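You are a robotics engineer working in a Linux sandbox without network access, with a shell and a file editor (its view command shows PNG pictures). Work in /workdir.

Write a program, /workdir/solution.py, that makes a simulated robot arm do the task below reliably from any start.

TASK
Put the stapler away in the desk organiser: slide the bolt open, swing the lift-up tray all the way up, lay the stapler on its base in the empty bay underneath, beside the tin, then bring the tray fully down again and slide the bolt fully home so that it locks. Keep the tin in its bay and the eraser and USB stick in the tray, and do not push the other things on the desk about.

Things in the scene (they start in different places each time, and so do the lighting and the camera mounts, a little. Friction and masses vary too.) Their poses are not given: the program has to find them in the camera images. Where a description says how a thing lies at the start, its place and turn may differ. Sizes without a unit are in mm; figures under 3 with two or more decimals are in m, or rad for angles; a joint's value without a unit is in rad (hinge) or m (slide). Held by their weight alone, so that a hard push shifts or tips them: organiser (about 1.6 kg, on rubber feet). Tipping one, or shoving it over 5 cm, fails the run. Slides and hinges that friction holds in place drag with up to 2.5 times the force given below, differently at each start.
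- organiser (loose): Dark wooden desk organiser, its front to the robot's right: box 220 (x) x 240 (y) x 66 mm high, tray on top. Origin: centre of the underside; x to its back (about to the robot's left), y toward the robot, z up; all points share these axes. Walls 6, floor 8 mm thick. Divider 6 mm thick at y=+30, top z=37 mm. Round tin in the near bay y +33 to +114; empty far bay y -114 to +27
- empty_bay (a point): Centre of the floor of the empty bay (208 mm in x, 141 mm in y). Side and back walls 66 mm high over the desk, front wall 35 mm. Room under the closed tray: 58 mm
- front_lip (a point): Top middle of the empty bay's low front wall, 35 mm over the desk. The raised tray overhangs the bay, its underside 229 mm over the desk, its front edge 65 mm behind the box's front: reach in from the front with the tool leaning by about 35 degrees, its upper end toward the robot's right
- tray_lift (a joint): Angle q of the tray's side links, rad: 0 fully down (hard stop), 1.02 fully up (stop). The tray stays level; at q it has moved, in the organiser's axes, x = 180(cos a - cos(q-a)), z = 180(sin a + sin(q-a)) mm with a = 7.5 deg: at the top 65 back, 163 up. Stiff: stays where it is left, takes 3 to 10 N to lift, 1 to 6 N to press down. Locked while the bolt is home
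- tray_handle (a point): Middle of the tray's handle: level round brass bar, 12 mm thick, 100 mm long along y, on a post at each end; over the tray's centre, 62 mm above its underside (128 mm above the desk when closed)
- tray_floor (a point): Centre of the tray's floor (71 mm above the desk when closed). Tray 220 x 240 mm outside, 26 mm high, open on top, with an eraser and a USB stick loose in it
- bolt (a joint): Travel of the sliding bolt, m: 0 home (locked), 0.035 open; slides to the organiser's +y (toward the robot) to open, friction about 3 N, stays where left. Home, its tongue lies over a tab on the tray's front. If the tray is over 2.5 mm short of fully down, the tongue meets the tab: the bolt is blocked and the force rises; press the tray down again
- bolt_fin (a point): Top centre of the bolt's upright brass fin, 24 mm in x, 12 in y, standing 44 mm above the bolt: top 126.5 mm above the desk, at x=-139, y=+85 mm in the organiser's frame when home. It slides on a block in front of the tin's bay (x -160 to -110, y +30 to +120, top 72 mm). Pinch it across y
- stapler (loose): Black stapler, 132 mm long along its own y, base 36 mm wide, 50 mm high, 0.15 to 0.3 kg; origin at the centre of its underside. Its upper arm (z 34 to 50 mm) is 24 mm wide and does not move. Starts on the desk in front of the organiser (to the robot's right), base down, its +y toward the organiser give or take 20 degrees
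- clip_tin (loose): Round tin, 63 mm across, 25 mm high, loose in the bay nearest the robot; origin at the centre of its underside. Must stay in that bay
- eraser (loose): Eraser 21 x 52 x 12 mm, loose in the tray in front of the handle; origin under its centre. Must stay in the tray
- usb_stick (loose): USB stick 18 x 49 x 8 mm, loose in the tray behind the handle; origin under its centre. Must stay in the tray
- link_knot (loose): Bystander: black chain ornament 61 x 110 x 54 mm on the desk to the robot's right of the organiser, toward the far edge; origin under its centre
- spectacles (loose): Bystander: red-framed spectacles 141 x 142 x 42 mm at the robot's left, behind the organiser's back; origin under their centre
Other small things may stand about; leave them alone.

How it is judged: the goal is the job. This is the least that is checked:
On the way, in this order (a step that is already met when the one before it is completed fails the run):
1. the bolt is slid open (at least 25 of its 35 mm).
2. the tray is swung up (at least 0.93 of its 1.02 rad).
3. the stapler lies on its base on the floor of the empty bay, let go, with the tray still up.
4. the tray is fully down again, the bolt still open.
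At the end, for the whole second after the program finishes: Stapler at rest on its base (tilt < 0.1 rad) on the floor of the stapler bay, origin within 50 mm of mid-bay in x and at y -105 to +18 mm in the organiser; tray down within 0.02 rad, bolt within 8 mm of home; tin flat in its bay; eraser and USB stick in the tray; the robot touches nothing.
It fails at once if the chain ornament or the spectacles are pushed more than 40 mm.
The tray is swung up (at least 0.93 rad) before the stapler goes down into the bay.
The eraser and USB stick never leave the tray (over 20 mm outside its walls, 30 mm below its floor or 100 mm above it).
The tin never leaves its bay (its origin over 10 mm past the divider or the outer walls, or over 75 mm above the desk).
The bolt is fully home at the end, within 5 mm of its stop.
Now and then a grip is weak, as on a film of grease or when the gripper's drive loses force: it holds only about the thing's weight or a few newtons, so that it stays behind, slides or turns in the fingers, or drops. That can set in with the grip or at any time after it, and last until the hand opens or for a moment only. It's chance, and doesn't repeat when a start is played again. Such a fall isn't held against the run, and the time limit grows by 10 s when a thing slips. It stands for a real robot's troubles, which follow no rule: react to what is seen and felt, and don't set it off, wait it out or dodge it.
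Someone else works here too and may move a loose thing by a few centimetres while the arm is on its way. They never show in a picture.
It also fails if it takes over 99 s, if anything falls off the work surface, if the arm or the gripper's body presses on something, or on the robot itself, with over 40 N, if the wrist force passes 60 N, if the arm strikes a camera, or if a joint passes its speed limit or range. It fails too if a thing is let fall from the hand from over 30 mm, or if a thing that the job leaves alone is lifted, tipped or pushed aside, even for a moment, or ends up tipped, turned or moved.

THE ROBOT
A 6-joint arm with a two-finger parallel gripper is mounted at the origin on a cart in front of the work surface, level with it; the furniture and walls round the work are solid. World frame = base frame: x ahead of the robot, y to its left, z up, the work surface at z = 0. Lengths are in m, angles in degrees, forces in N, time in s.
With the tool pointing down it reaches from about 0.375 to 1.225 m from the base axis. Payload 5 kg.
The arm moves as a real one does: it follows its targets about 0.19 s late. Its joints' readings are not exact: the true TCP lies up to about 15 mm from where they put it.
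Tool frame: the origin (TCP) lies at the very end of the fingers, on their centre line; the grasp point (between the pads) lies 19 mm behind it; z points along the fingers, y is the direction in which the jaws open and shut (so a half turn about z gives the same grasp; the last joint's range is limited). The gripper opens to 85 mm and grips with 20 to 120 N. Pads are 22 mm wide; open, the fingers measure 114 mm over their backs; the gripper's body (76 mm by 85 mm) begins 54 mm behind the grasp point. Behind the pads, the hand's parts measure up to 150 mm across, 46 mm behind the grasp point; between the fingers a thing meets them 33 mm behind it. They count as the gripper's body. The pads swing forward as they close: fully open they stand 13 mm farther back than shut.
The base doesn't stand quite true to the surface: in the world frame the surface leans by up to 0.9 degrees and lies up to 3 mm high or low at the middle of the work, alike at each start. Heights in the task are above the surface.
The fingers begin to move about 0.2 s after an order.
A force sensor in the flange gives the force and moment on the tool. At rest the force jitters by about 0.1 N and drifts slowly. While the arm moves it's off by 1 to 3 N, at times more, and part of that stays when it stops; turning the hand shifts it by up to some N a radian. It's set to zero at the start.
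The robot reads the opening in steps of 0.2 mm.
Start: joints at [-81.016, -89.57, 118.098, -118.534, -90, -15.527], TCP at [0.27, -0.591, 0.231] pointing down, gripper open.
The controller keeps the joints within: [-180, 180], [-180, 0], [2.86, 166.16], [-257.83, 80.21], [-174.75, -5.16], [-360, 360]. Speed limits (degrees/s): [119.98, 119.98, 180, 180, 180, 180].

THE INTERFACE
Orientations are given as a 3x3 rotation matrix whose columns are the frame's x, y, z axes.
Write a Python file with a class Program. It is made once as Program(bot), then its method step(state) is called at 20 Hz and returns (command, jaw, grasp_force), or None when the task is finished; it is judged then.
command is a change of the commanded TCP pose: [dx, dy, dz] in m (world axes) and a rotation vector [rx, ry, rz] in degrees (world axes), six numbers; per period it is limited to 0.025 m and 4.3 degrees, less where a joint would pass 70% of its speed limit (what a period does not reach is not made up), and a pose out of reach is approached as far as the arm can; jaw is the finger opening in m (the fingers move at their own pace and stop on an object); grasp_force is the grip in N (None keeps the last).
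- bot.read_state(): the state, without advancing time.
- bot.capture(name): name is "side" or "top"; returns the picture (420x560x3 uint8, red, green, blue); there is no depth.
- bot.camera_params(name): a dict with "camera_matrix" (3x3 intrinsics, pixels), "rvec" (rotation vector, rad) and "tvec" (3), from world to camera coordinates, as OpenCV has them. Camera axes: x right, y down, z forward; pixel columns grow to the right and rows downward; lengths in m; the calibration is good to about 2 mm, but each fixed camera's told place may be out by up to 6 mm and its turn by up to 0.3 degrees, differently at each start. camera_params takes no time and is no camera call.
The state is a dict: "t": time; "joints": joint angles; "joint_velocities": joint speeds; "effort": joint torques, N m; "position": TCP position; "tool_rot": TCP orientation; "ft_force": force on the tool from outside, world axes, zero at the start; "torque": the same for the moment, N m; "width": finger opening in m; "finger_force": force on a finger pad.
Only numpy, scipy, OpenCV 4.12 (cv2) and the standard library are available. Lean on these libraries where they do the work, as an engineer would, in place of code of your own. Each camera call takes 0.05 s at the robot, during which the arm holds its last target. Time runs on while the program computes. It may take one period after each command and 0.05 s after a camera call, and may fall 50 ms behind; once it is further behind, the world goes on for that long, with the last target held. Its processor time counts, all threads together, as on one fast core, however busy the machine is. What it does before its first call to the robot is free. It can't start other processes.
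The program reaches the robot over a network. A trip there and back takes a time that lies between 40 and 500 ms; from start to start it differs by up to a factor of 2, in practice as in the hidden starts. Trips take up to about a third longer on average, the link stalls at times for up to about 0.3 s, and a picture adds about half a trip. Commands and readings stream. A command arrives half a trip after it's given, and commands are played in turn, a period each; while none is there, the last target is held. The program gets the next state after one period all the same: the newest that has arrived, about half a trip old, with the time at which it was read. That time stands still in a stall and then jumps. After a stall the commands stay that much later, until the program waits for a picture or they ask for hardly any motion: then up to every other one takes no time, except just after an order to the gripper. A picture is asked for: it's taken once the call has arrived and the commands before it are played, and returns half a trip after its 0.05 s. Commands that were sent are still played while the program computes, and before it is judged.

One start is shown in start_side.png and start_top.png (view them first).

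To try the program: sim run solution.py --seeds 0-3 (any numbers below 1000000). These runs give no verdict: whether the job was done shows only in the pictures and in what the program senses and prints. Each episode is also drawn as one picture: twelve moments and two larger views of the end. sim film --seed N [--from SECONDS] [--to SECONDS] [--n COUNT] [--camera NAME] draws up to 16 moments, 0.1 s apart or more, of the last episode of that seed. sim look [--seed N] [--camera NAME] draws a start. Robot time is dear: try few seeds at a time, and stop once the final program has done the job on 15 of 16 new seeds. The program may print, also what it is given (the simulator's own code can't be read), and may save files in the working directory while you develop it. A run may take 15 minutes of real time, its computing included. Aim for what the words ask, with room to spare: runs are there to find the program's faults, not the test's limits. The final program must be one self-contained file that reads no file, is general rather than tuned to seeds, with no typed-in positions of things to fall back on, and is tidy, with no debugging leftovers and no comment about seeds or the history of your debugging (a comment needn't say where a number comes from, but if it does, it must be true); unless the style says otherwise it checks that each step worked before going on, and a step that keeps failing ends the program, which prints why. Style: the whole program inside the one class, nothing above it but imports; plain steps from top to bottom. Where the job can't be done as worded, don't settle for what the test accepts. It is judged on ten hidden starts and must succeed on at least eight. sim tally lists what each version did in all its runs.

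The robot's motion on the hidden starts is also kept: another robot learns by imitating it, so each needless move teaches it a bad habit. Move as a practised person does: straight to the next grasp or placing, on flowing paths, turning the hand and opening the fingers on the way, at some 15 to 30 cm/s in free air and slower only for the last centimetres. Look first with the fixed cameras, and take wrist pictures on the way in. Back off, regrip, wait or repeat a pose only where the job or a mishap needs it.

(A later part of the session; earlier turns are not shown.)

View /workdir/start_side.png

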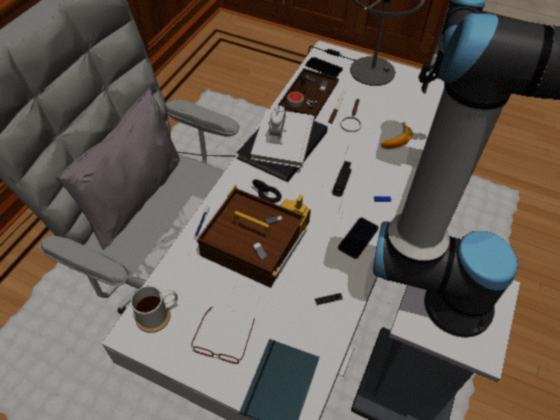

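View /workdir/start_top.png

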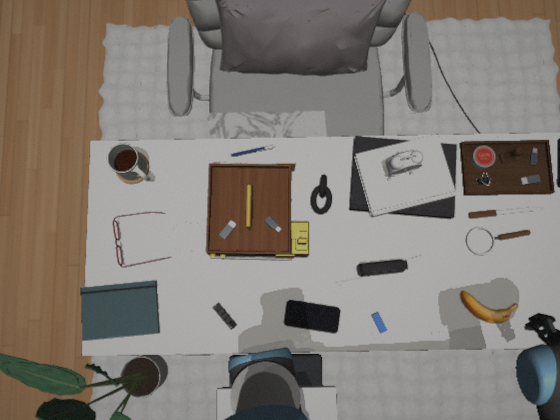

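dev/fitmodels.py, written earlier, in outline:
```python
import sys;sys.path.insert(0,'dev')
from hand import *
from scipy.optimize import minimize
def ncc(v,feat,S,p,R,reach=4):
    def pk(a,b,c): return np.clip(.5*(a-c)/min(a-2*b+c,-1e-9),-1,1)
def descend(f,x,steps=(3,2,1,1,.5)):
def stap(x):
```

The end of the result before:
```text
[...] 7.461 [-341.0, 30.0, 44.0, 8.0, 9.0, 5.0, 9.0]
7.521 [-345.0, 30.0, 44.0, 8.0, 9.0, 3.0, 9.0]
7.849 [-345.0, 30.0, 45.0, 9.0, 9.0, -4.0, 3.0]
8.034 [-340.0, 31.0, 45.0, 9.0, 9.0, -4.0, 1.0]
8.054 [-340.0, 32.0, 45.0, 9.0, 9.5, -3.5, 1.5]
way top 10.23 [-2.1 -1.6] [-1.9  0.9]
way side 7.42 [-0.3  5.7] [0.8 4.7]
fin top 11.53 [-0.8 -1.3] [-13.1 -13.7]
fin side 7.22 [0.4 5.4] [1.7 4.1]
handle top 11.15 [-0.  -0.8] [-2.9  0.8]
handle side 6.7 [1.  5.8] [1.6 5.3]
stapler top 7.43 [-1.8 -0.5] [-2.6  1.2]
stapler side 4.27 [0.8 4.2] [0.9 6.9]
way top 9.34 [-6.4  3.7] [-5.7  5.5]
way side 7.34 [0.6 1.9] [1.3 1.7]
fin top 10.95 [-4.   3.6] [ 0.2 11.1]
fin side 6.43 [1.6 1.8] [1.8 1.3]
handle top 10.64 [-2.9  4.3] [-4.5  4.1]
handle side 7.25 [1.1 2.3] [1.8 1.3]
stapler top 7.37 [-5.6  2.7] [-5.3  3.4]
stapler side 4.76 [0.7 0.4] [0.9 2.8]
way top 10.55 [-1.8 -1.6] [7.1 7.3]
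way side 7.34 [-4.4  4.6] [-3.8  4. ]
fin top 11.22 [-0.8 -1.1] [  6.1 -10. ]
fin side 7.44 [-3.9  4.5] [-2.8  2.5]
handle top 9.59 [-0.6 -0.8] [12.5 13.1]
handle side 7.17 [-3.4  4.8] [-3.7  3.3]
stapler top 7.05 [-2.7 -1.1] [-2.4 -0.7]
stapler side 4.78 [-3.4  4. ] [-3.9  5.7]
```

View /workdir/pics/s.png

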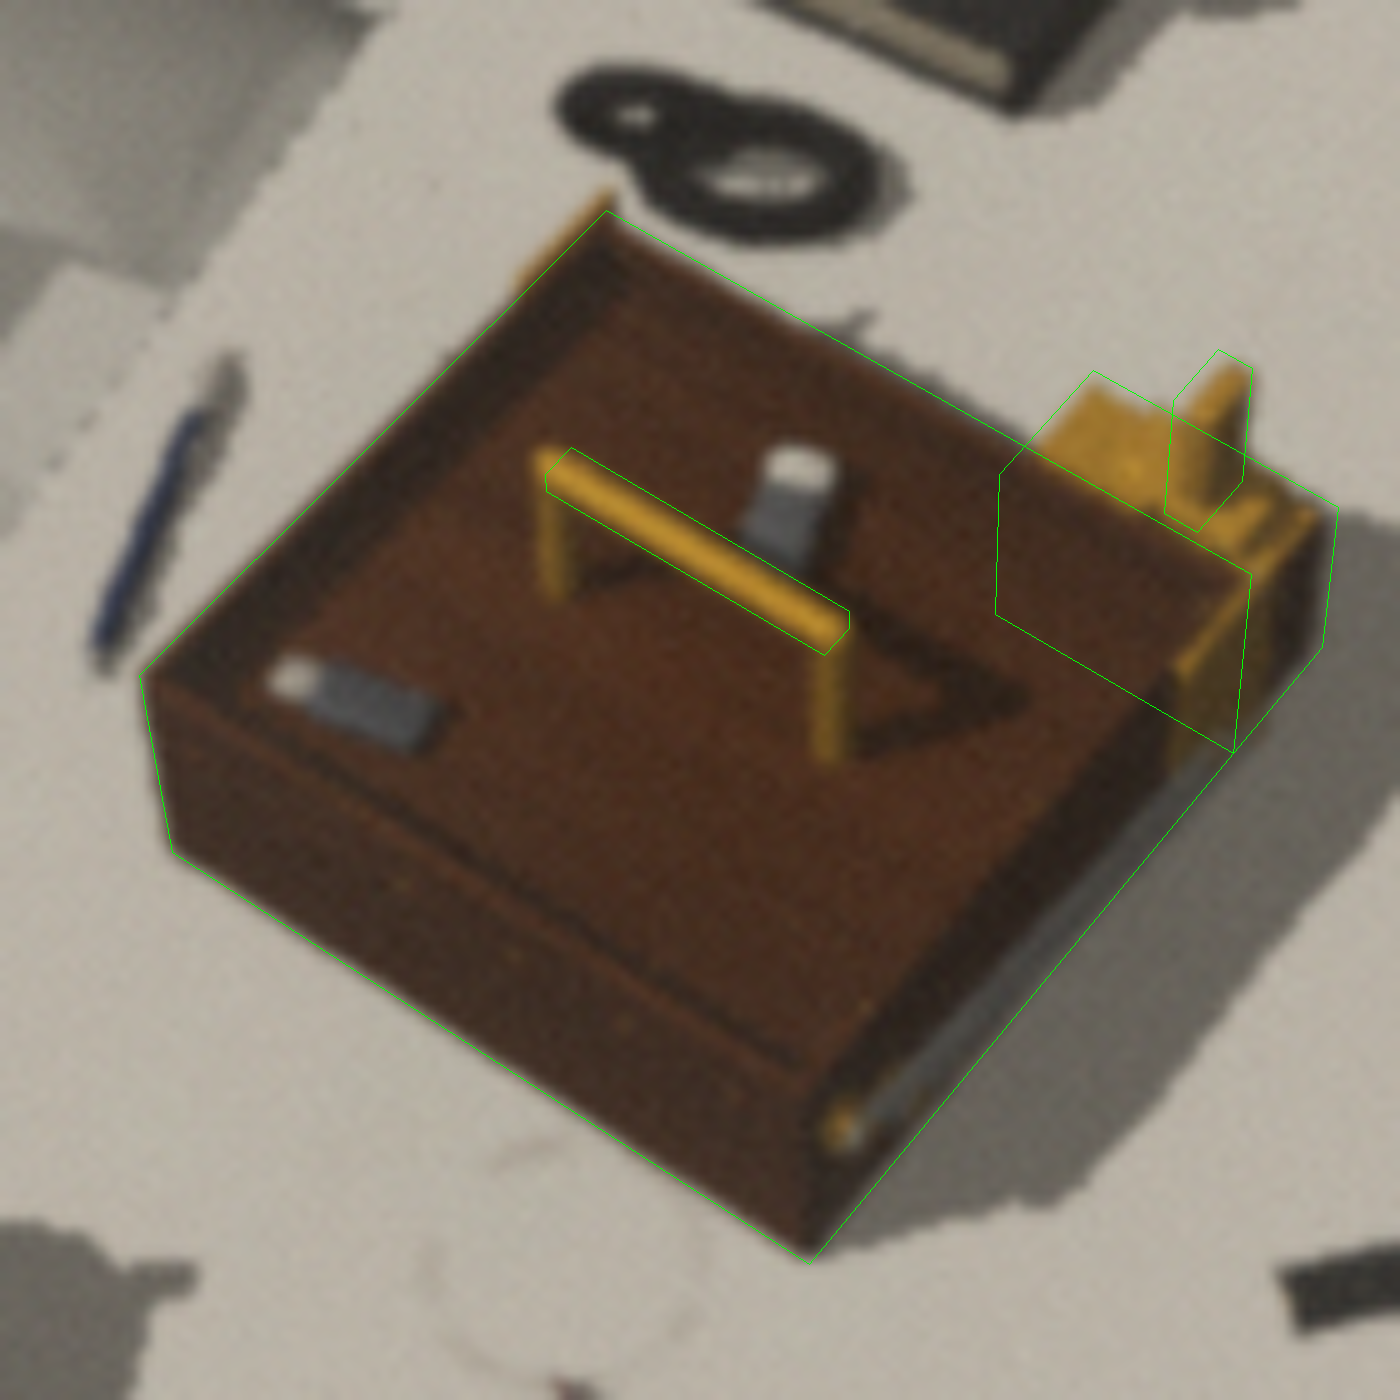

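```bash
cd /workdir; cat > dev/fit3.py <<'E'
import sys;sys.path.insert(0,'dev')
from fitmodels import *
import fitmodels,vis
def ncc2(v,feat,S,H,p,R,reach=4,off=(0,0)):
    S=[s@R.T+p for s in S];H=[s@R.T+p for s in H]
    u=project(v,np.vstack(S)); c=np.floor(u.min(0)).astype(int)-5; size=np.ceil(u.max(0)).astype(int)+6-c
    m=render(v,S,c,size)
    if H: m=m*(1-render(v,H,c,size))
    T=m-cv2.GaussianBlur(m,(0,0),1.5); ws=size+2*reach
    W=cv2.getRectSubPix(v[feat],tuple(ws),tuple(c-reach+(ws-1)/2))
    tot=cv2.matchTemplate(W,T,cv2.TM_CCORR)/np.sqrt((T*T).sum())
    j,i=np.unravel_index(tot[1:-1,1:-1].argmax(),(2*reach-1,)*2); j+=1;i+=1
    def pk(a,b,c): return np.clip(.5*(a-c)/min(a-2*b+c,-1e-9),-1,1)
    dx,dy=pk(*tot[j,i-1:i+2]),pk(*tot[j-1:j+2,i])
    return tot[j,i]+.25*dx*(tot[j,i+1]-tot[j,i-1])+.25*dy*(tot[j+1,i]-tot[j-1,i]),np.array([i-reach+dx,j-reach+dy])
def hand(x):
    zr,rr,rb,zb,hb,a,b,c,d,e,hc,hs,pw,zk=x
    F=[prism(10,(31,-5),(30+pw,-5),(41,-43),(31,-43)),prism(12,(33,-40),(43,-35),(a,b),(50,-60),(33,-54)),
      prism(hc,(a-10,b-2),(a,b),(c,d),(c-10,d)),prism(9,(30,d-e),(30,d-e+11),(c-2,d+10),(c-2,d-1)),prism(hs,(34,-48),(41,-52),(18,-104),(10,-100))]
    return F+[f*[1,-1,1] for f in F]+[drum(rb,zr-10,-125),prism(hb,(-39,-125),(39,-125),(35,zk),(16,zb),(-16,zb),(-35,zk))],[drum(rr,zr-60,zr)]
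def cap(x):
    cz,r1,r2,h,h2,tx,t2=x
    sk=drum(r2,0);sk[:,2]=(h2)/1000+sk[:,1]*tx/44
    c=np.vstack([drum(r1,0),drum(r2,h)]);c[:,2]+=c[:,1]*t2/44
    return [np.vstack([c,sk])+[0,0,cz/1000]]
obs=[]
for f in sorted(glob.glob('data/h_*')):
    for d in pickle.load(open(f,'rb'))[0][1:]:
        for c in('top','side'):
            v=view(d[c],d[c+'_p']);st=d[c+'_s'];N=v['N'];v['blue']=np.clip((N[...,2]-N[...,0]-.02)/.12,0,1)
            obs.append((v,st['position'],st['tool_rot'],st['tool_rot']@rz(-np.radians(st['joints'][5])),d['tag'],c))
if sys.argv[1]=='hand':
    O=[o for o in obs if o[5]=='side' or o[4]=='stapler']
    x=descend(lambda x:np.mean([ncc2(v,'black',*hand(x),p,R,9)[0] for v,p,R,*_ in O]),[-168,42,37,-89,30,60,-54,67,-108,6,12,18,7,-100],(2,1,1))
    B=[]
    for v,p,R,R5,t,c in O:
        s,u=ncc2(v,'black',*hand(x),p,R,9);print(t,c,round(s,2),u.round(1))
        im,oo=crop(v,p-R[:,2]*.08,40,6);draw(v,hand(x)[0],p,R,im,6,oo-u);draw(v,hand(x)[1],p,R,im,6,oo-u,(0,0,255)); B.append(im)
    cv2.imwrite('pics/s.png',np.vstack([np.hstack([B[j] for j in J]) for J in ((0,3,4),(5,8,9))]))
else:
    sg=float(sys.argv[1])
    x=descend(lambda x:np.mean([ncc2(v,'blue',cap(x),[],p,R5,12)[0] for v,p,R,R5,*_ in obs]),[-338,36,44,6,15,9*sg,0],(2,1,1))
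    for v,p,R,R5,t,c in obs:
        s,u=ncc2(v,'blue',cap(x),[],p,R5,12);print(t,c,round(s,2),u.round(1))
E
(python3 dev/fit3.py hand > data/a.txt &  python3 dev/fit3.py 1 > data/b.txt & python3 dev/fit3.py -1 > data/c.txt; wait); cat data/a.txt; paste data/b.txt data/c.txt
```

View /workdir/pics/s.png

```text
6.156 [-178.0, 42.0, 37.0, -95.0, 12.0, 60.0, -58.0, 67.0, -106.0, 2.0, 12.0, 16.0, 9.0, -94.0]
6.283 [-179.0, 42.0, 36.0, -95.0, 8.0, 60.0, -57.0, 66.0, -106.0, 4.0, 12.0, 16.0, 9.0, -92.0]
6.303 [-180.0, 43.0, 36.0, -95.0, 6.0, 60.0, -57.0, 66.0, -106.0, 6.0, 12.0, 16.0, 9.0, -90.0]
way side 7.4 [0.3 6.2]
fin side 5.44 [1.1 5.8]
handle side 6.22 [1.7 5.8]
stapler top 5.19 [-2.5  1.1]
stapler side 6.12 [0.8 6.3]
way side 7.11 [1.2 2.5]
fin side 4.93 [1.6 2.4]
handle side 5.39 [1.9 1.5]
stapler top 7.03 [-6.   3.1]
stapler side 8.08 [1.  2.6]
way side 4.95 [-3.7  5.1]
fin side 5.27 [-3.  5.]
handle side 6.85 [-2.7  4.5]
stapler top 8.22 [-3.1 -0.6]
stapler side 6.35 [-3.6  5.3]
7.855 [-338.0, 32.0, 44.0, 8.0, 7.0, 5.0, -6.0]	7.701 [-338.0, 10.0, 44.0, 12.0, 13.0, -5.0, 2.0]
7.912 [-339.0, 29.0, 44.0, 8.0, 7.0, 4.0, -5.0]	8.113 [-344.0, 11.0, 45.0, 12.0, 13.0, -4.0, -1.0]
8.045 [-344.0, 29.0, 44.0, 8.0, 7.0, 3.0, -5.0]	8.188 [-344.0, 26.0, 45.0, 12.0, 13.0, -4.0, -1.0]
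way top 10.65 [-2.8 -1.3]	way top 10.04 [-2.2 -1.5]
way side 7.05 [-0.5  7.7]	way side 7.35 [-0.3  5.9]
fin top 9.57 [-1.1 -1. ]	fin top 11.7 [-0.9 -1.2]
fin side 7.41 [0.3 7.2]	fin side 7.3 [0.2 5.7]
handle top 10.51 [ 0.3 -0.1]	handle top 11.01 [ 0.  -0.8]
handle side 6.82 [0.9 7.6]	handle side 6.76 [1. 6.]
stapler top 7.48 [-3.8  0.6]	stapler top 7.29 [-2.  -0.3]
stapler side 4.4 [-0.1  5.8]	stapler side 5.41 [0.2 5. ]
way top 9.35 [-7.2  4.3]	way top 9.38 [-6.7  4. ]
way side 7.53 [0.5 3.8]	way side 7.25 [0.7 2.1]
fin top 10.52 [-4.3  4.3]	fin top 11.0 [-4.   3.7]
fin side 6.57 [1.4 3.6]	fin side 6.32 [1.6 2. ]
handle top 10.72 [-2.7  5.1]	handle top 10.49 [-2.9  4.4]
handle side 7.38 [1.3 4.1]	handle side 7.2 [1.1 2.7]
stapler top 7.31 [-8.   2.9]	stapler top 7.47 [-5.9  2.7]
stapler side 4.85 [0.7 2. ]	stapler side 5.0 [0.7 1.2]
way top 10.81 [-2.2 -1.1]	way top 10.6 [-1.9 -1.5]
way side 7.13 [-4.7  6.7]	way side 7.5 [-4.4  4.8]
fin top 10.1 [-0.8 -0.8]	fin top 11.18 [-0.8 -1.1]
fin side 7.73 [-3.9  6.3]	fin side 7.54 [-4.   4.8]
handle top 9.93 [ 0.1 -0.1]	handle top 9.5 [-0.5 -0.8]
handle side 7.13 [-3.4  6.5]	handle side 7.17 [-3.4  5. ]
stapler top 7.0 [-5.  -1.1]	stapler top 7.2 [-3.  -1.1]
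stapler side 5.1 [-4.9  5.1]	stapler side 4.85 [-5.3  4.2]
```

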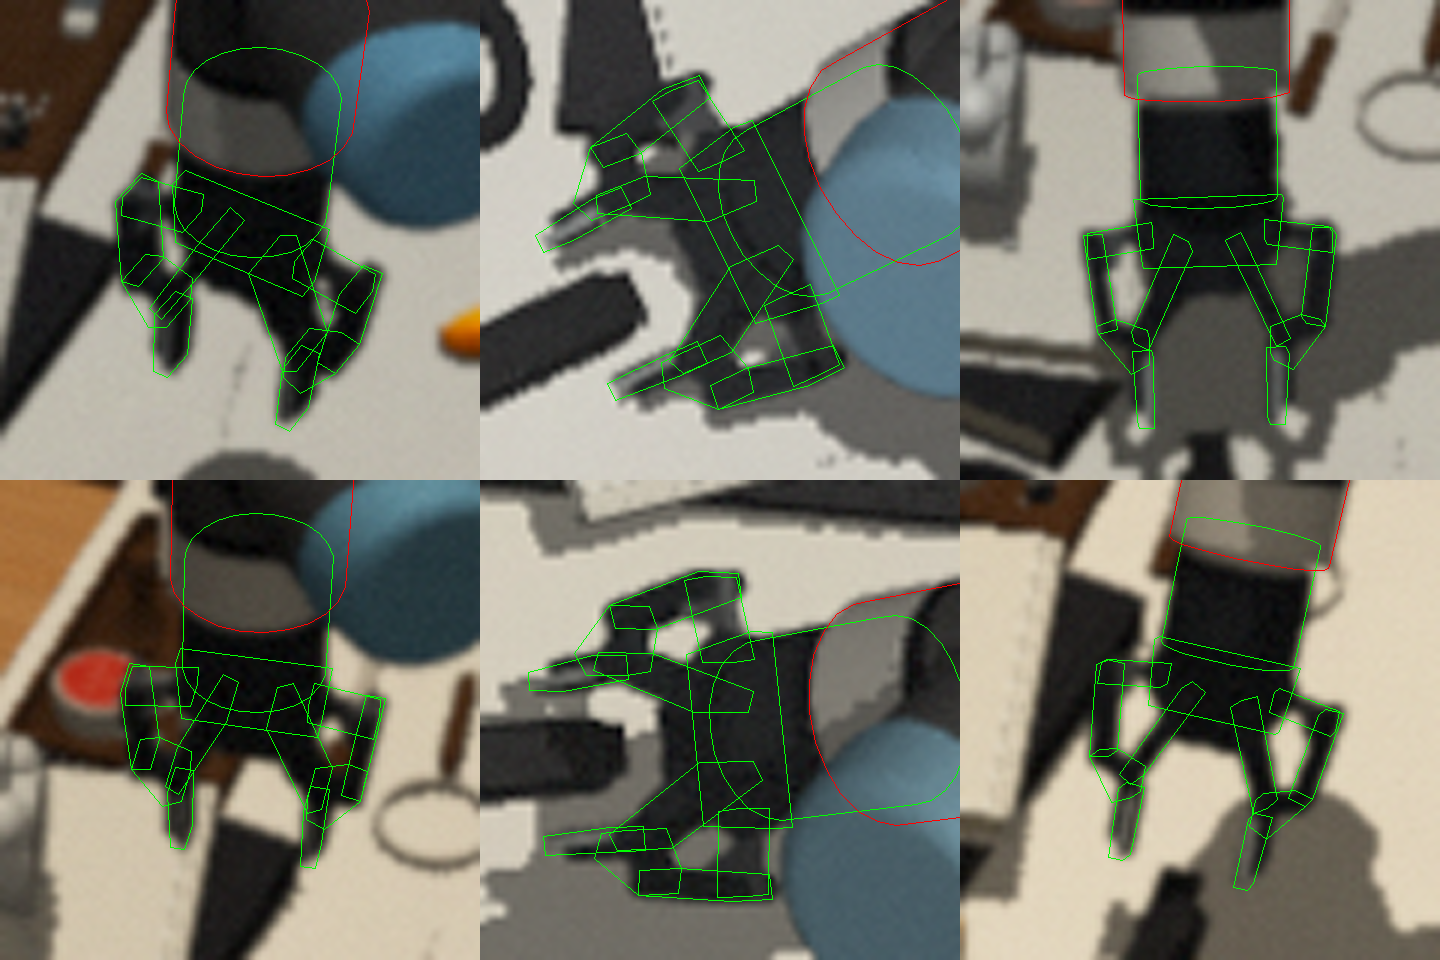

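```bash
cd /workdir; cat > solution.py <<'E'
import itertools

import cv2
import numpy as np
from scipy.spatial.transform import Rotation


class Program:
    """Puts the stapler away in the desk organiser; `run` lists the steps.

    Things are found by matching their outlines in the two fixed cameras. The hand is found in
    the same pictures, which cancels the errors of the joint readings and of the camera mounts.
    Lengths are in m and angles in rad, except in the outline shapes, which are given in mm.
    """

    PERIOD = 0.05
    TRIES = 4

    # Organiser, in its own frame. Travel of the tray is measured along the arc of its links.
    LINK = 0.18
    LINK_REST = np.radians(7.5)
    TRAY_UP = 1.02 * LINK
    BOLT_OPEN = 0.035
    FIN_GRIP = np.array([-0.140, 0.085, 0.101])       # TCP on the fin, bolt home
    HANDLE_GRIP = np.array([0.0, 0.0, 0.107])         # TCP on the handle, tray down
    BAY_SPOT = np.array([-0.020, -0.042, 0.008])      # where the stapler's origin is to go
    BAR_WIDTH = 0.012                                 # thickness of both fin and handle

    # Stapler, in a frame with x along its length, toward the organiser.
    STAPLER_GRIP = np.array([0.007, 0.0, 0.027])      # TCP, pads on the upper arm
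    LEAN = np.radians(37)

    # Hand.
    DOWN = np.diag([-1.0, 1.0, -1.0])                 # pointing down, jaws along y
    JAW_LOOK = 0.060                                  # the opening that `hand_shape` describes
    JAW_CLEAR = 0.040
    GRIP_FORCE = 60.0
    FAST, NEAR, CREEP = 0.27, 0.10, 0.008             # m/s
    TURN_RATE = 1.35                                  # rad/s

    def __init__(self, bot):
        self.bot = bot
        self.state = None
        self.jaw = self.JAW_LOOK
        self.pos = self.rot = None          # commanded TCP pose
        self.offset = np.zeros(3)           # where the cameras see the TCP, less its reading
        self.felt = {}                      # that offset as last felt at the fin and the handle
        self.way_out = []                   # waypoints that lead clear of the last thing held
        self.tare = np.zeros(3)
        self.trim = {"top": np.zeros(2), "side": np.zeros(2)}
        self.origin = self.yaw = None       # organiser pose
        self.tray = self.bolt = 0.0
        self.stapler = self.stapler_yaw = None
        self.steps = self.run()

    def step(self, state):
        self.state = state
        try:
            return next(self.steps), self.jaw, self.GRIP_FORCE
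        except StopIteration:
            print("Done: the stapler is put away and the organiser is locked.")
        except RuntimeError as error:
            print(f"Stopped: {error}.")
        return None

    # ------------------------------------------------------------------ the job

    def run(self):
        self.pos, self.rot = self.state["position"], self.state["tool_rot"]
        self.survey()
        yield from self.insist("open the bolt", self.slide_bolt, self.BOLT_OPEN)
        yield from self.insist("raise the tray", self.swing_tray, self.TRAY_UP)
        yield from self.insist("lay the stapler in the bay", self.stow_stapler)
        yield from self.insist("lower the tray", self.swing_tray, 0.0)
        yield from self.insist("lock the bolt", self.lock_bolt)
        yield from self.move()

    def insist(self, what, step, *args):
        """Tries a step until it reports no trouble."""
        for _ in range(self.TRIES):
            trouble = yield from step(*args)
            if not trouble:
                return
            print(f"Trouble trying to {what}: {trouble}.")
        yield from self.move()
        raise RuntimeError(f"could not {what} in {self.TRIES} tries: {trouble}")

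    def survey(self):
        """Finds the organiser and the stapler, and makes the two cameras agree."""
        top = self.picture("top")
        centre = self.on_plane(top, top["K"][:2, 2], 0.0)
        _, origin, yaw = self.locate(top, [("wood", self.organiser_shape(), [])], centre, np.pi / 2,
                                     [(80, 30, 9)])
        score, self.origin, self.yaw = self.locate(top, self.organiser_parts(), origin, yaw,
                                                   [(6, 4, 5), (3, 1, 3)])
        side = self.picture("side")
        side_score, pixel = self.match(side, self.organiser_parts(), self.origin, self.axes(), 14)
        self.note("survey", score, side_score, self.origin, np.degrees(self.yaw))
        if min(score, side_score) < 0.3:
            raise RuntimeError("the organiser is not to be seen")
        self.trim["side"] = pixel - self.project(side, self.origin)
        if not self.search_stapler(top):
            raise RuntimeError("the stapler is not to be seen")

    def slide_bolt(self, goal):
        def track(travel):
            return self.place(self.FIN_GRIP + [0, travel, 0])

        above = [0, 0, 0.06]
        first_visit = "fin" not in self.felt
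        self.offset = self.felt.get("fin", self.offset)
        yield from self.move((track(self.bolt) + above, self.axes() @ self.DOWN, self.FAST),
                             jaw=self.JAW_LOOK if first_visit else self.JAW_CLEAR)
        side = self.picture("side")
        if first_visit:
            self.find_hand(side, self.picture("top"))
        self.follow_organiser(side)

        trouble = yield from self.take(track(self.bolt), self.axes() @ self.DOWN, above, self.BAR_WIDTH)
        if not trouble:
            self.bolt, trouble = yield from self.guide(track, self.bolt, goal, 0.05)
            self.felt["fin"] = self.offset = track(self.bolt) - self.pos
        yield from self.let_go((self.here() + above, self.rot, self.FAST))
        return trouble

    def swing_tray(self, goal):
        def track(travel):
            return self.place(self.HANDLE_GRIP + self.tray_shift(travel))

        def hand():
            return self.axes() @ self.turn(np.pi / 2) @ self.DOWN

        above = [0, 0, 0.055]
        self.offset = self.felt.get("handle", self.offset)
        yield from self.move((track(self.tray) + above, hand(), self.FAST), jaw=self.JAW_CLEAR)
        self.follow_organiser(self.picture("side"))

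        trouble = yield from self.take(track(self.tray), hand(), above, self.BAR_WIDTH)
        if not trouble:
            self.tray, trouble = yield from self.guide(track, self.tray, goal, 0.13)
        if not trouble:
            self.felt["handle"] = self.offset = track(self.tray) - self.pos
        yield from self.let_go((self.here() + above, self.rot, self.FAST))
        if trouble:
            self.tray = self.tray_travel(self.picture("side"))
        return trouble

    def lock_bolt(self):
        trouble = yield from self.slide_bolt(0.0)
        if trouble == "blocked":
            yield from self.insist("draw the bolt back", self.slide_bolt, self.BOLT_OPEN)
            yield from self.insist("press the tray down", self.swing_tray, 0.0)
        return trouble

    def stow_stapler(self):
        def grip():
            return self.stapler + self.turn(self.stapler_yaw) @ self.STAPLER_GRIP

        def bay(back, up):
            return self.place(self.BAY_SPOT + self.STAPLER_GRIP + [-back, 0, up])

        # Come round the front of the raised tray and look again from close by.
        hand = self.leaning(self.stapler_yaw)
        route = []
        if self.here()[2] > 0.2:
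            route = [(self.place([-0.12, 0.03, 0.31]), self.between(self.rot, hand, 0.45), self.FAST)]
        yield from self.move(*route, (grip() - 0.14 * hand[:, 2], hand, self.FAST),
                             (grip() - 0.07 * hand[:, 2], hand, self.FAST), jaw=self.JAW_LOOK)
        side, top = self.picture("side"), self.picture("top")
        self.find_hand(side, top)
        self.follow_organiser(side)
        if not self.follow_stapler(top, side):
            return "the stapler is out of sight"

        hand = self.leaning(self.stapler_yaw)
        trouble = yield from self.take(grip(), hand, -0.06 * hand[:, 2], None)
        if trouble:
            yield from self.let_go((self.here() - 0.07 * hand[:, 2], hand, self.NEAR))
            return trouble

        # Carry it over the chain ornament and the front lip, then feel for the bay's floor.
        width = self.state["width"]
        level = self.leaning(self.yaw)
        lifted = self.here() + [0, 0, 0.08]
        held = yield from self.move((lifted, hand, 0.16), (bay(0.17, 0.078), level, 0.22),
                                    (bay(0.05, 0.068), level, 0.18), (bay(0.0, 0.045), level, self.NEAR),
                                    (bay(0.0, 0.006), level, 0.07),
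                                    unless=lambda: self.state["width"] < width - 0.008)
        if not held:
            raise RuntimeError("dropped")
        trouble = yield from self.set_down()
        upright = self.axes() @ self.turn(np.pi / 2) @ self.DOWN
        yield from self.let_go((self.here() - 0.13 * level[:, 2], level, 0.2),
                               (self.place([-0.15, -0.02, 0.29]), self.between(level, upright, 0.55), self.FAST),
                               (self.place([-0.03, 0.0, 0.33]), self.between(level, upright, 0.9), self.FAST),
                               jaw=0.05)
        return trouble

    # ------------------------------------------------------------------ motion and touch

    def command(self, pos, rot):
        """The command that takes the target to this pose."""
        turn = Rotation.from_matrix(rot @ self.rot.T).as_rotvec(degrees=True)
        change = np.concatenate([pos - self.pos, turn])
        self.pos, self.rot = pos, rot
        return change

    def here(self):
        return self.pos + self.offset

    def force(self):
        return self.state["ft_force"] - self.tare

    def move(self, *waypoints, jaw=None, unless=lambda: False):
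        """One rounded path through the way out and (position, rotation, speed) waypoints.

        Returns False if it was cut short by `unless`.
        """
        waypoints, self.way_out = self.way_out + list(waypoints), []
        start_rot = self.rot
        times, knots = [0.0], [np.concatenate([self.pos, np.zeros(3)])]
        for pos, rot, speed in waypoints:
            knot = np.concatenate([pos - self.offset, Rotation.from_matrix(rot @ start_rot.T).as_rotvec()])
            length, angle = np.linalg.norm((knot - knots[-1]).reshape(2, 3), axis=1)
            times.append(times[-1] + max(length / speed, angle / self.TURN_RATE, 1e-3))
            knots.append(knot)
        window = np.hanning(11)[1:-1]
        ticks = np.arange(1 - len(window), times[-1] / self.PERIOD + len(window)) * self.PERIOD
        path = np.array([np.convolve(np.interp(ticks, times, column), window / window.sum(), "valid")
                         for column in np.transpose(knots)]).T[1:]
        for count, point in enumerate(path):
            if unless():
                return False
            if jaw is not None and count == len(path) // 3:
                self.jaw = jaw
            yield self.command(point[:3], Rotation.from_rotvec(point[3:]).as_matrix() @ start_rot)
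        return True

    def give_way(self, force):
        """A period's small step away from a force that stands out of the sensor's error."""
        size = np.linalg.norm(force)
        return force / max(size, 1e-6) * min(max(size - 2.0, 0.0) * 2e-5, 5e-4)

    def take(self, pos, rot, back, width):
        """Comes in from `back` of a grip pose and shuts the fingers, centring on what they meet."""
        route = [(pos, rot, self.NEAR)]
        if np.linalg.norm(np.cross(self.here() - pos, back)) > 0.008 * np.linalg.norm(back):
            route.insert(0, (pos + 0.8 * np.array(back), rot, self.NEAR))
        self.tare = self.state["ft_force"]
        free = yield from self.move(*route, jaw=self.JAW_CLEAR if width else None,
                                    unless=lambda: np.linalg.norm(self.force()) > 12)
        if not free:
            yield self.command(self.state["position"], self.rot)
            return "the hand met something on the way in"

        self.jaw = 0.0
        widths = []
        for _ in range(60):
            if self.state["finger_force"] < 1 and len(widths) < 8:
                self.tare = self.state["ft_force"]
            widths.append(self.state["width"])
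            if len(widths) > 8 and widths[-1] < widths[0] - 0.004 and np.ptp(widths[-3:]) < 0.0005:
                break
            yield self.command(self.pos + self.give_way(self.force()), self.rot)
        self.note("take", widths[-1], self.state["finger_force"], self.force(), self.here() - pos)
        low, high = (width - 0.004, width + 0.004) if width else (0.018, 0.042)
        return None if low < widths[-1] < high else "the fingers missed"

    def guide(self, track, start, goal, top_speed):
        """Leads the held fin or handle along its track until the end stop is felt.

        Returns the travel reached and the trouble, if any.
        """
        sign = np.sign(goal - start) or (1.0 if goal else -1.0)
        shift = self.pos - track(start)
        travel, speed, drags = start, 0.0, []
        while sign * (travel - goal) < 0.008:
            along = sign * (track(travel + 1e-4) - track(travel)) / 1e-4
            push = -self.force() @ along
            reached = travel + sign * (self.state["position"] - self.pos) @ along
            short = sign * (goal - reached)
            if abs(self.state["width"] - self.BAR_WIDTH) > 0.005:
                return reached, "the grip slipped"
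            drag = np.median(drags[-20:]) if len(drags) > 5 else 10.0
            if push > drag + (5.0 if short < 0.005 else 10.0):
                self.note("stop", short, push, drag, shift + track(start) * 0 + self.offset)
                yield self.command(self.state["position"], self.rot)
                return (goal, None) if short < 0.005 else (reached, "blocked")
            if sign * (reached - start) > 0.003 and short > 0.003:
                drags.append(push)
            left = max(sign * (goal - travel) - 0.002, 0.0)
            speed = min(speed + 0.25 * self.PERIOD, top_speed, np.sqrt(self.CREEP ** 2 + 0.3 * left))
            travel += sign * speed * self.PERIOD
            shift += self.give_way(self.force() + push * along)
            yield self.command(track(travel) + shift, self.rot)
        return goal, "no end stop was felt"

    def set_down(self):
        """Creeps down until the floor bears the stapler."""
        start = self.pos[2]
        self.tare = self.state["ft_force"]
        while self.force()[2] < 4.0:
            if start - self.pos[2] > 0.02:
                return "no floor was felt"
            yield self.command(self.pos - [0, 0, 1.5 * self.CREEP * self.PERIOD], self.rot)
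        self.note("floor", start - self.state["position"][2], self.force())
        yield self.command(self.state["position"], self.rot)
        return None

    def let_go(self, *way_out, jaw=JAW_CLEAR):
        """Opens the fingers; the next move starts along `way_out`."""
        free = min(self.state["width"] + 0.003, jaw - 0.002)
        self.jaw = max(jaw, self.jaw)
        for _ in range(40):
            if self.state["width"] > free:
                break
            yield np.zeros(6)
        self.way_out = list(way_out)

    # ------------------------------------------------------------------ frames and shapes

    @staticmethod
    def turn(yaw):
        return Rotation.from_euler("z", yaw).as_matrix()

    @staticmethod
    def between(first, second, share):
        return (Rotation.from_matrix(second @ first.T) ** share).as_matrix() @ first

    def leaning(self, yaw):
        return Rotation.from_euler("yz", [-self.LEAN, yaw]).as_matrix() @ self.DOWN

    def axes(self):
        return self.turn(self.yaw)

    def place(self, point):
        return self.origin + self.axes() @ point

    def tray_shift(self, travel):
        rest, angle = self.LINK_REST, travel / self.LINK - self.LINK_REST
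        return self.LINK * np.array([np.cos(rest) - np.cos(angle), 0.0, np.sin(rest) + np.sin(angle)])

    @staticmethod
    def box(x, y, z):
        return np.array(list(itertools.product(x, y, z))) / 1000

    @staticmethod
    def prism(half_x, *corners):
        return np.array([(x, y, z) for x in (-half_x, half_x) for y, z in corners]) / 1000

    @staticmethod
    def drum(radius, *heights):
        angles = np.radians(np.arange(0, 360, 15))
        return np.array([(radius * np.cos(a), radius * np.sin(a), z) for a in angles for z in heights]) / 1000

    def tray_shape(self, travel):
        return [self.box((-109, 109), (-119, 119), (66, 91)) + self.tray_shift(travel)]

    def handle_shape(self, travel):
        return [self.box((-5, 5), (-53, 53), (124, 132)) + self.tray_shift(travel)]

    def organiser_shape(self):
        return self.tray_shape(self.tray) + [self.box((-109, 109), (-119, 119), (1, 66)),
                                             self.box((-158, -109), (32, 118), (1, 71))]

    def organiser_parts(self):
        return [("dark", self.organiser_shape(), []), ("brass", self.handle_shape(self.tray), [])]

    def stapler_parts(self):
        base = [(x, side * y, z) for x, y in ((62.5, 13), (54.5, 17), (-56.5, 17), (-62.5, 14))
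                for side in (-1, 1) for z in (3, 11)]
        arm = self.prism(10.5, (-64, 39), (6, 46), (58.5, 41), (65.5, 9), (-64, 3))
        return [("black", [np.array(base) / 1000, arm[:, [1, 0, 2]]], [])]

    def hand_shape(self):
        """The black gripper in the tool frame, and the grey flange that hides its upper end."""
        finger = [self.prism(10, (31, -5), (39, -5), (41, -43), (31, -43)),
                  self.prism(12, (33, -40), (43, -35), (60, -57), (50, -60), (33, -54)),
                  self.prism(12, (50, -59), (60, -57), (66, -106), (56, -106)),
                  self.prism(9, (30, -112), (30, -101), (64, -96), (64, -107)),
                  self.prism(16, (34, -48), (41, -52), (18, -104), (10, -100))]
        body = [self.drum(36, -190, -125),
                self.prism(22, (-39, -125), (39, -125), (35, -98), (18, -83), (-18, -83), (-35, -98))]
        return finger + [link * [1, -1, 1] for link in finger] + body, [self.drum(43, -240, -180)]

    def cap_shape(self):
        """The blue cap on the tool axis, in the tool frame with the last joint at zero."""
        skirt = self.drum(45, -331)
        skirt[:, 2] -= 0.09 * skirt[:, 1]
        return [np.vstack([self.drum(26, -344), self.drum(45, -332), skirt])]

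    # ------------------------------------------------------------------ vision

    def picture(self, name):
        """Takes a picture and splits it into colour maps, levelled to the white desk."""
        image = self.bot.capture(name).astype(np.float32)
        self.state = self.bot.read_state()
        params = self.bot.camera_params(name)
        view = {"K": np.array(params["camera_matrix"]), "R": cv2.Rodrigues(np.array(params["rvec"]))[0],
                "t": np.ravel(params["tvec"]), "name": name, "state": self.state}
        view["K"][:2, 2] += self.trim[name]
        samples = image[140:330:3, 150:400:3].reshape(-1, 3)
        samples = samples[np.argsort(samples.sum(axis=1))]
        black = np.median(samples[:len(samples) // 40], axis=0).min()
        white = np.median(samples[-len(samples) // 4:-len(samples) // 20], axis=0)
        red, green, blue = cv2.split((image - black) / (white - black))
        view["wood"] = np.clip((red - blue) / 0.15, 0, 1)
        view["brass"] = np.clip((green - blue - 0.1) / 0.25, 0, 1)
        view["blue"] = np.clip((blue - red - 0.02) / 0.12, 0, 1)
        view["dark"] = np.clip((0.7 - blue) / 0.6, 0, 1)
        view["black"] = np.clip((0.7 - np.maximum(red, blue)) / 0.6, 0, 1) * (1 - view["wood"])
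        return view

    @staticmethod
    def project(view, points):
        pixels = (points @ view["R"].T + view["t"]) @ view["K"].T
        return pixels[..., :2] / pixels[..., 2:]

    @staticmethod
    def on_plane(view, pixel, height):
        eye = -view["R"].T @ view["t"]
        ray = view["R"].T @ np.linalg.solve(view["K"], [*pixel, 1.0])
        return eye + ray * (height - eye[2]) / ray[2]

    def pixel_rates(self, view, point):
        """How a point's pixel changes as it moves along x, y and z."""
        return (self.project(view, point + 1e-3 * np.eye(3)) - self.project(view, point)).T / 1e-3

    @staticmethod
    def peak(before, at, after):
        """Place of the top of the parabola through three scores, from the middle one."""
        return np.clip(0.5 * (before - after) / min(before - 2 * at + after, -1e-9), -1, 1)

    def match(self, view, parts, pos, rot, reach):
        """Slides the outline of (colour, solids, solids hiding them) parts over the picture.

        Returns the best contrast along the outline, 0 to 1, and the pixel of the model's origin.
        """
        scores, full = 0.0, 0.0
        for colour, solids, hiders in parts:
            outlines = [self.project(view, solid @ rot.T + pos) for solid in solids + hiders]
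            corners = np.vstack(outlines[:len(solids)])
            corner = np.floor(corners.min(axis=0)).astype(int) - 5
            size = np.ceil(corners.max(axis=0)).astype(int) + 6 - corner
            fine = np.zeros(4 * size[::-1], np.uint8)
            for index, outline in enumerate(outlines):
                hull = cv2.convexHull(np.round(((outline - corner) * 4 + 1.5) * 16).astype(np.int32))
                cv2.fillConvexPoly(fine, hull, 255 if index < len(solids) else 0, cv2.LINE_8, 4)
            mask = cv2.resize(fine, tuple(size), interpolation=cv2.INTER_AREA).astype(np.float32) / 255
            edge = mask - cv2.GaussianBlur(mask, (0, 0), 1.5)
            window = cv2.getRectSubPix(view[colour], tuple(size + 2 * reach), tuple(corner + (size - 1) / 2))
            scores = scores + cv2.matchTemplate(window, edge, cv2.TM_CCORR)
            full += (edge * mask).sum()
        inner = scores[1:-1, 1:-1]
        row, col = np.add(np.unravel_index(inner.argmax(), inner.shape), 1)
        across, down = scores[row, col - 1:col + 2], scores[row - 1:row + 2, col]
        right, low = self.peak(*across), self.peak(*down)
        best = scores[row, col] + (right * (across[2] - across[0]) + low * (down[2] - down[0])) / 4
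        return best / full, self.project(view, pos) + [col + right - reach, row + low - reach]

    def locate(self, view, parts, pos, yaw, stages):
        """Score, position and yaw of a level thing; a stage is (pixels, degrees, count of yaws)."""
        for reach, span, count in stages:
            yaws = yaw + np.radians(np.linspace(-span, span, count))
            scores, pixels = zip(*(self.match(view, parts, pos, self.turn(a), reach) for a in yaws))
            best = int(np.argmax(scores))
            pos, yaw = self.on_plane(view, pixels[best], pos[2]), yaws[best]
            if 0 < best < count - 1:
                yaw += (yaws[1] - yaws[0]) * self.peak(*scores[best - 1:best + 2])
        return scores[best], pos, yaw

    def find_hand(self, *views):
        """Updates `offset` by least squares from the wrist cap and the fingers in the pictures."""
        rows, misses = [np.eye(3) / 0.012], [np.zeros(3)]
        for view in views:
            state = view["state"]
            pos, rot = state["position"] + self.offset, state["tool_rot"]
            wrist = rot @ self.turn(-np.radians(state["joints"][5]))
            score, cap = self.match(view, [("blue", self.cap_shape(), [])], pos, wrist, 20)
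            miss = cap - self.project(view, pos)
            rates = self.pixel_rates(view, pos - 0.335 * rot[:, 2])
            self.note("cap", view["name"], score, miss)
            sightings = [(rates, miss, 0.004)] if score > 0.25 else []
            if view["name"] == "side" or rot[2, 2] > -0.9:
                guess = pos + (np.linalg.pinv(rates) @ miss if sightings else 0)
                score, tip = self.match(view, [("black", *self.hand_shape())], guess, rot, 5 if sightings else 12)
                self.note("hand", view["name"], score, tip - self.project(view, pos))
                if score > 0.15:
                    sightings.append((self.pixel_rates(view, pos), tip - self.project(view, pos), 0.0015))
            if not sightings:
                raise RuntimeError(f"the hand is not to be seen by the {view['name']} camera")
            for rates, miss, spread in sightings:
                weight = 1 / (spread * np.linalg.norm(rates[0]))
                rows.append(rates * weight)
                misses.append(miss * weight)
        self.offset = self.offset + np.linalg.lstsq(np.vstack(rows), np.concatenate(misses), rcond=None)[0]
        self.note("offset", self.offset)

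    def follow_organiser(self, side):
        """Takes the organiser's new pose if it has been moved."""
        parts = self.organiser_parts()
        score, origin, yaw = self.locate(side, parts, self.origin, self.yaw, [(20, 3, 3)])
        self.note("org", score, origin - self.origin, np.degrees(yaw - self.yaw))
        if np.linalg.norm(origin - self.origin) > 0.005 or abs(yaw - self.yaw) > 0.03:
            score, origin, yaw = self.locate(side, parts, origin, yaw, [(12, 12, 7), (3, 1.5, 3)])
            if score > 0.3:
                self.origin, self.yaw = origin, yaw

    def tray_travel(self, side):
        """How far along its arc the tray is seen to be."""
        travels = np.linspace(0, self.TRAY_UP, 13)
        found = [self.match(side, [("dark", self.tray_shape(s), []), ("brass", self.handle_shape(s), [])],
                            self.origin, self.axes(), 4) for s in travels]
        best = int(np.argmax([score for score, _ in found]))
        handle = self.place(self.HANDLE_GRIP + self.tray_shift(travels[best]))
        seen = self.project(side, handle) + found[best][1] - self.project(side, self.origin)
        travels = np.linspace(0, self.TRAY_UP, 185)
        arc = self.project(side, np.array([self.place(self.HANDLE_GRIP + self.tray_shift(s)) for s in travels]))
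        return travels[np.linalg.norm(arc - seen, axis=1).argmin()]

    def search_stapler(self, top):
        """Looks for the stapler on the desk in front of the organiser."""
        score, pos, yaw = self.locate(top, self.stapler_parts(), self.place([-0.33, 0.06, 0.0]), self.yaw,
                                      [(75, 56, 15), (5, 6, 5), (3, 2, 3)])
        self.note("stapler", score, pos, np.degrees(yaw))
        if score > 0.5:
            self.stapler, self.stapler_yaw = pos, yaw
        return score > 0.5

    def follow_stapler(self, top, side):
        """Finds the stapler again near where it was."""
        score, pos, yaw = self.locate(top, self.stapler_parts(), self.stapler, self.stapler_yaw,
                                      [(22, 24, 7), (4, 4, 5)])
        side_score, pixel = self.match(side, self.stapler_parts(), pos, self.turn(yaw), 5)
        self.note("follow", score, pos - self.stapler, np.degrees(yaw - self.stapler_yaw), side_score,
                  self.on_plane(side, pixel, 0) - pos)
        if score > 0.35:
            self.stapler, self.stapler_yaw = pos, yaw
        return score > 0.35

    def note(self, *a):
        pass
E
cat > dev/wrap.py <<'E'

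import pickle,time,traceback
Base=Program
class Program(Base):
    def __init__(s,bot):
        s.log=[];s.shots=[];s.notes=[]
        super().__init__(bot)
    def note(s,*a):
        def f(x):
            if isinstance(x,str): return x
            x=np.asarray(x,float)
            return str(np.round(x,4 if np.abs(x).max()<1 else 1).tolist())
        s.notes.append((s.state['t'],a))
        print('%.2f'%s.state['t'],*map(f,a))
    def picture(s,name):
        cap=s.bot.capture
        class B:
            def capture(_,n):
                _.img=cap(n);return _.img
            read_state=s.bot.read_state;camera_params=s.bot.camera_params
        bot=s.bot;s.bot=B();v=super().picture(name);img=s.bot.img;s.bot=bot
        s.shots.append(dict(name=name,img=img,p=bot.camera_params(name),state=s.state,offset=s.offset,origin=s.origin,yaw=s.yaw,tray=s.tray,trim=dict(s.trim),stapler=s.stapler,syaw=s.stapler_yaw))
        return v
    def step(s,st):
        try: r=super().step(st)
        except Exception: traceback.print_exc();print(traceback.format_exc());r=None
        s.log.append(dict(st,cmd=s.pos,jaw=s.jaw,tare=s.tare,offset=s.offset))
        if r is None:
            n='data/r_%d.pkl'%(time.time_ns()//10**6%10**9);print(n)
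            pickle.dump(dict(log=s.log,shots=s.shots,notes=s.notes,yaw=s.yaw,origin=s.origin),open(n,'wb'))
        return r
E
cat > dev/go.sh <<'E'
cd /workdir; cat solution.py ${2:-} dev/wrap.py > dev/try.py; sim run dev/try.py --seeds $1 | tee -a data/runs.txt
E
cat > dev/log.py <<'E'
import pickle,sys,numpy as np
from scipy.spatial.transform import Rotation
d=pickle.load(open(sys.argv[1],'rb'));a,b=map(float,sys.argv[2:4]);k=int(sys.argv[4]) if len(sys.argv)>4 else 1
O=Rotation.from_euler('z',d['yaw']).as_matrix()
np.set_printoptions(suppress=True,precision=1,linewidth=200,floatmode='fixed')
for l in d['log'][::k]:
    if a<=l['t']<=b: print('%.2f'%l['t'],(l['position']+l['offset']-d['origin'])@O*1e3,(l['cmd']-l['position'])@O*1e3,'F',(l['ft_force']-l['tare'])@O,'w %.1f ff %.0f j %.0f'%(l['width']*1e3,l['finger_force'],l['jaw']*1e3))
E
bash dev/go.sh 0
```

```text
seed 0: ran (1.44 s)
  peaks (forces smoothed over 0.04 s; joint_speed as a share of its limit): {'wrist_N': 0.05, 'joint_speed': 0.0}
  printed:
    Traceback (most recent call last):
      File "/workdir/dev/try.py", line 567, in step
        try: r=super().step(st)
               ~~~~~~~~~~~~^^^^
      File "/workdir/dev/try.py", line 59, in step
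        return next(self.steps), self.jaw, self.GRIP_FORCE
               ~~~~^^^^^^^^^^^^
      File "/workdir/dev/try.py", line 70, in run
        self.survey()
        ~~~~~~~~~~~^^
      File "/workdir/dev/try.py", line 90, in survey
        top = self.picture("top")
      File "/workdir/dev/try.py", line 563, in picture
        bot=s.bot;s.bot=B();v=super().picture(name);img=s.bot.img;s.bot=bot
                              ~~~~~~~~~~~~~~~^^^^^^
      File "/workdir/dev/try.py", line 397, in picture
        self.state = self.bot.read_state()
                     ~~~~~~~~~~~~~~~~~~~^^
    TypeError: make.<locals>.<lambda>() takes 0 positional arguments but 1 was given
    Traceback (most recent call last):
      File "/workdir/dev/try.py", line 567, in step
        try: r=super().step(st)
               ~~~~~~~~~~~~^^^^
      File "/workdir/dev/try.py", line 59, in step
        return next(self.steps), self.jaw, self.GRIP_FORCE
               ~~~~^^^^^^^^^^^^
      File "/workdir/dev/try.py", line 70, in run
        self.survey()
        ~~~~~~~~~~~^^
      File "/workdir/dev/try.py", line 90, in survey
        top = self.picture("top")
      File "/workdir/dev/try.py", line 563, in picture
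        bot=s.bot;s.bot=B();v=super().picture(name);img=s.bot.img;s.bot=bot
                              ~~~~~~~~~~~~~~~^^^^^^
      File "/workdir/dev/try.py", line 397, in picture
        self.state = self.bot.read_state()
                     ~~~~~~~~~~~~~~~~~~~^^
    TypeError: make.<locals>.<lambda>() takes 0 positional arguments but 1 was given
    
    data/r_221398495.pkl
1 run
```

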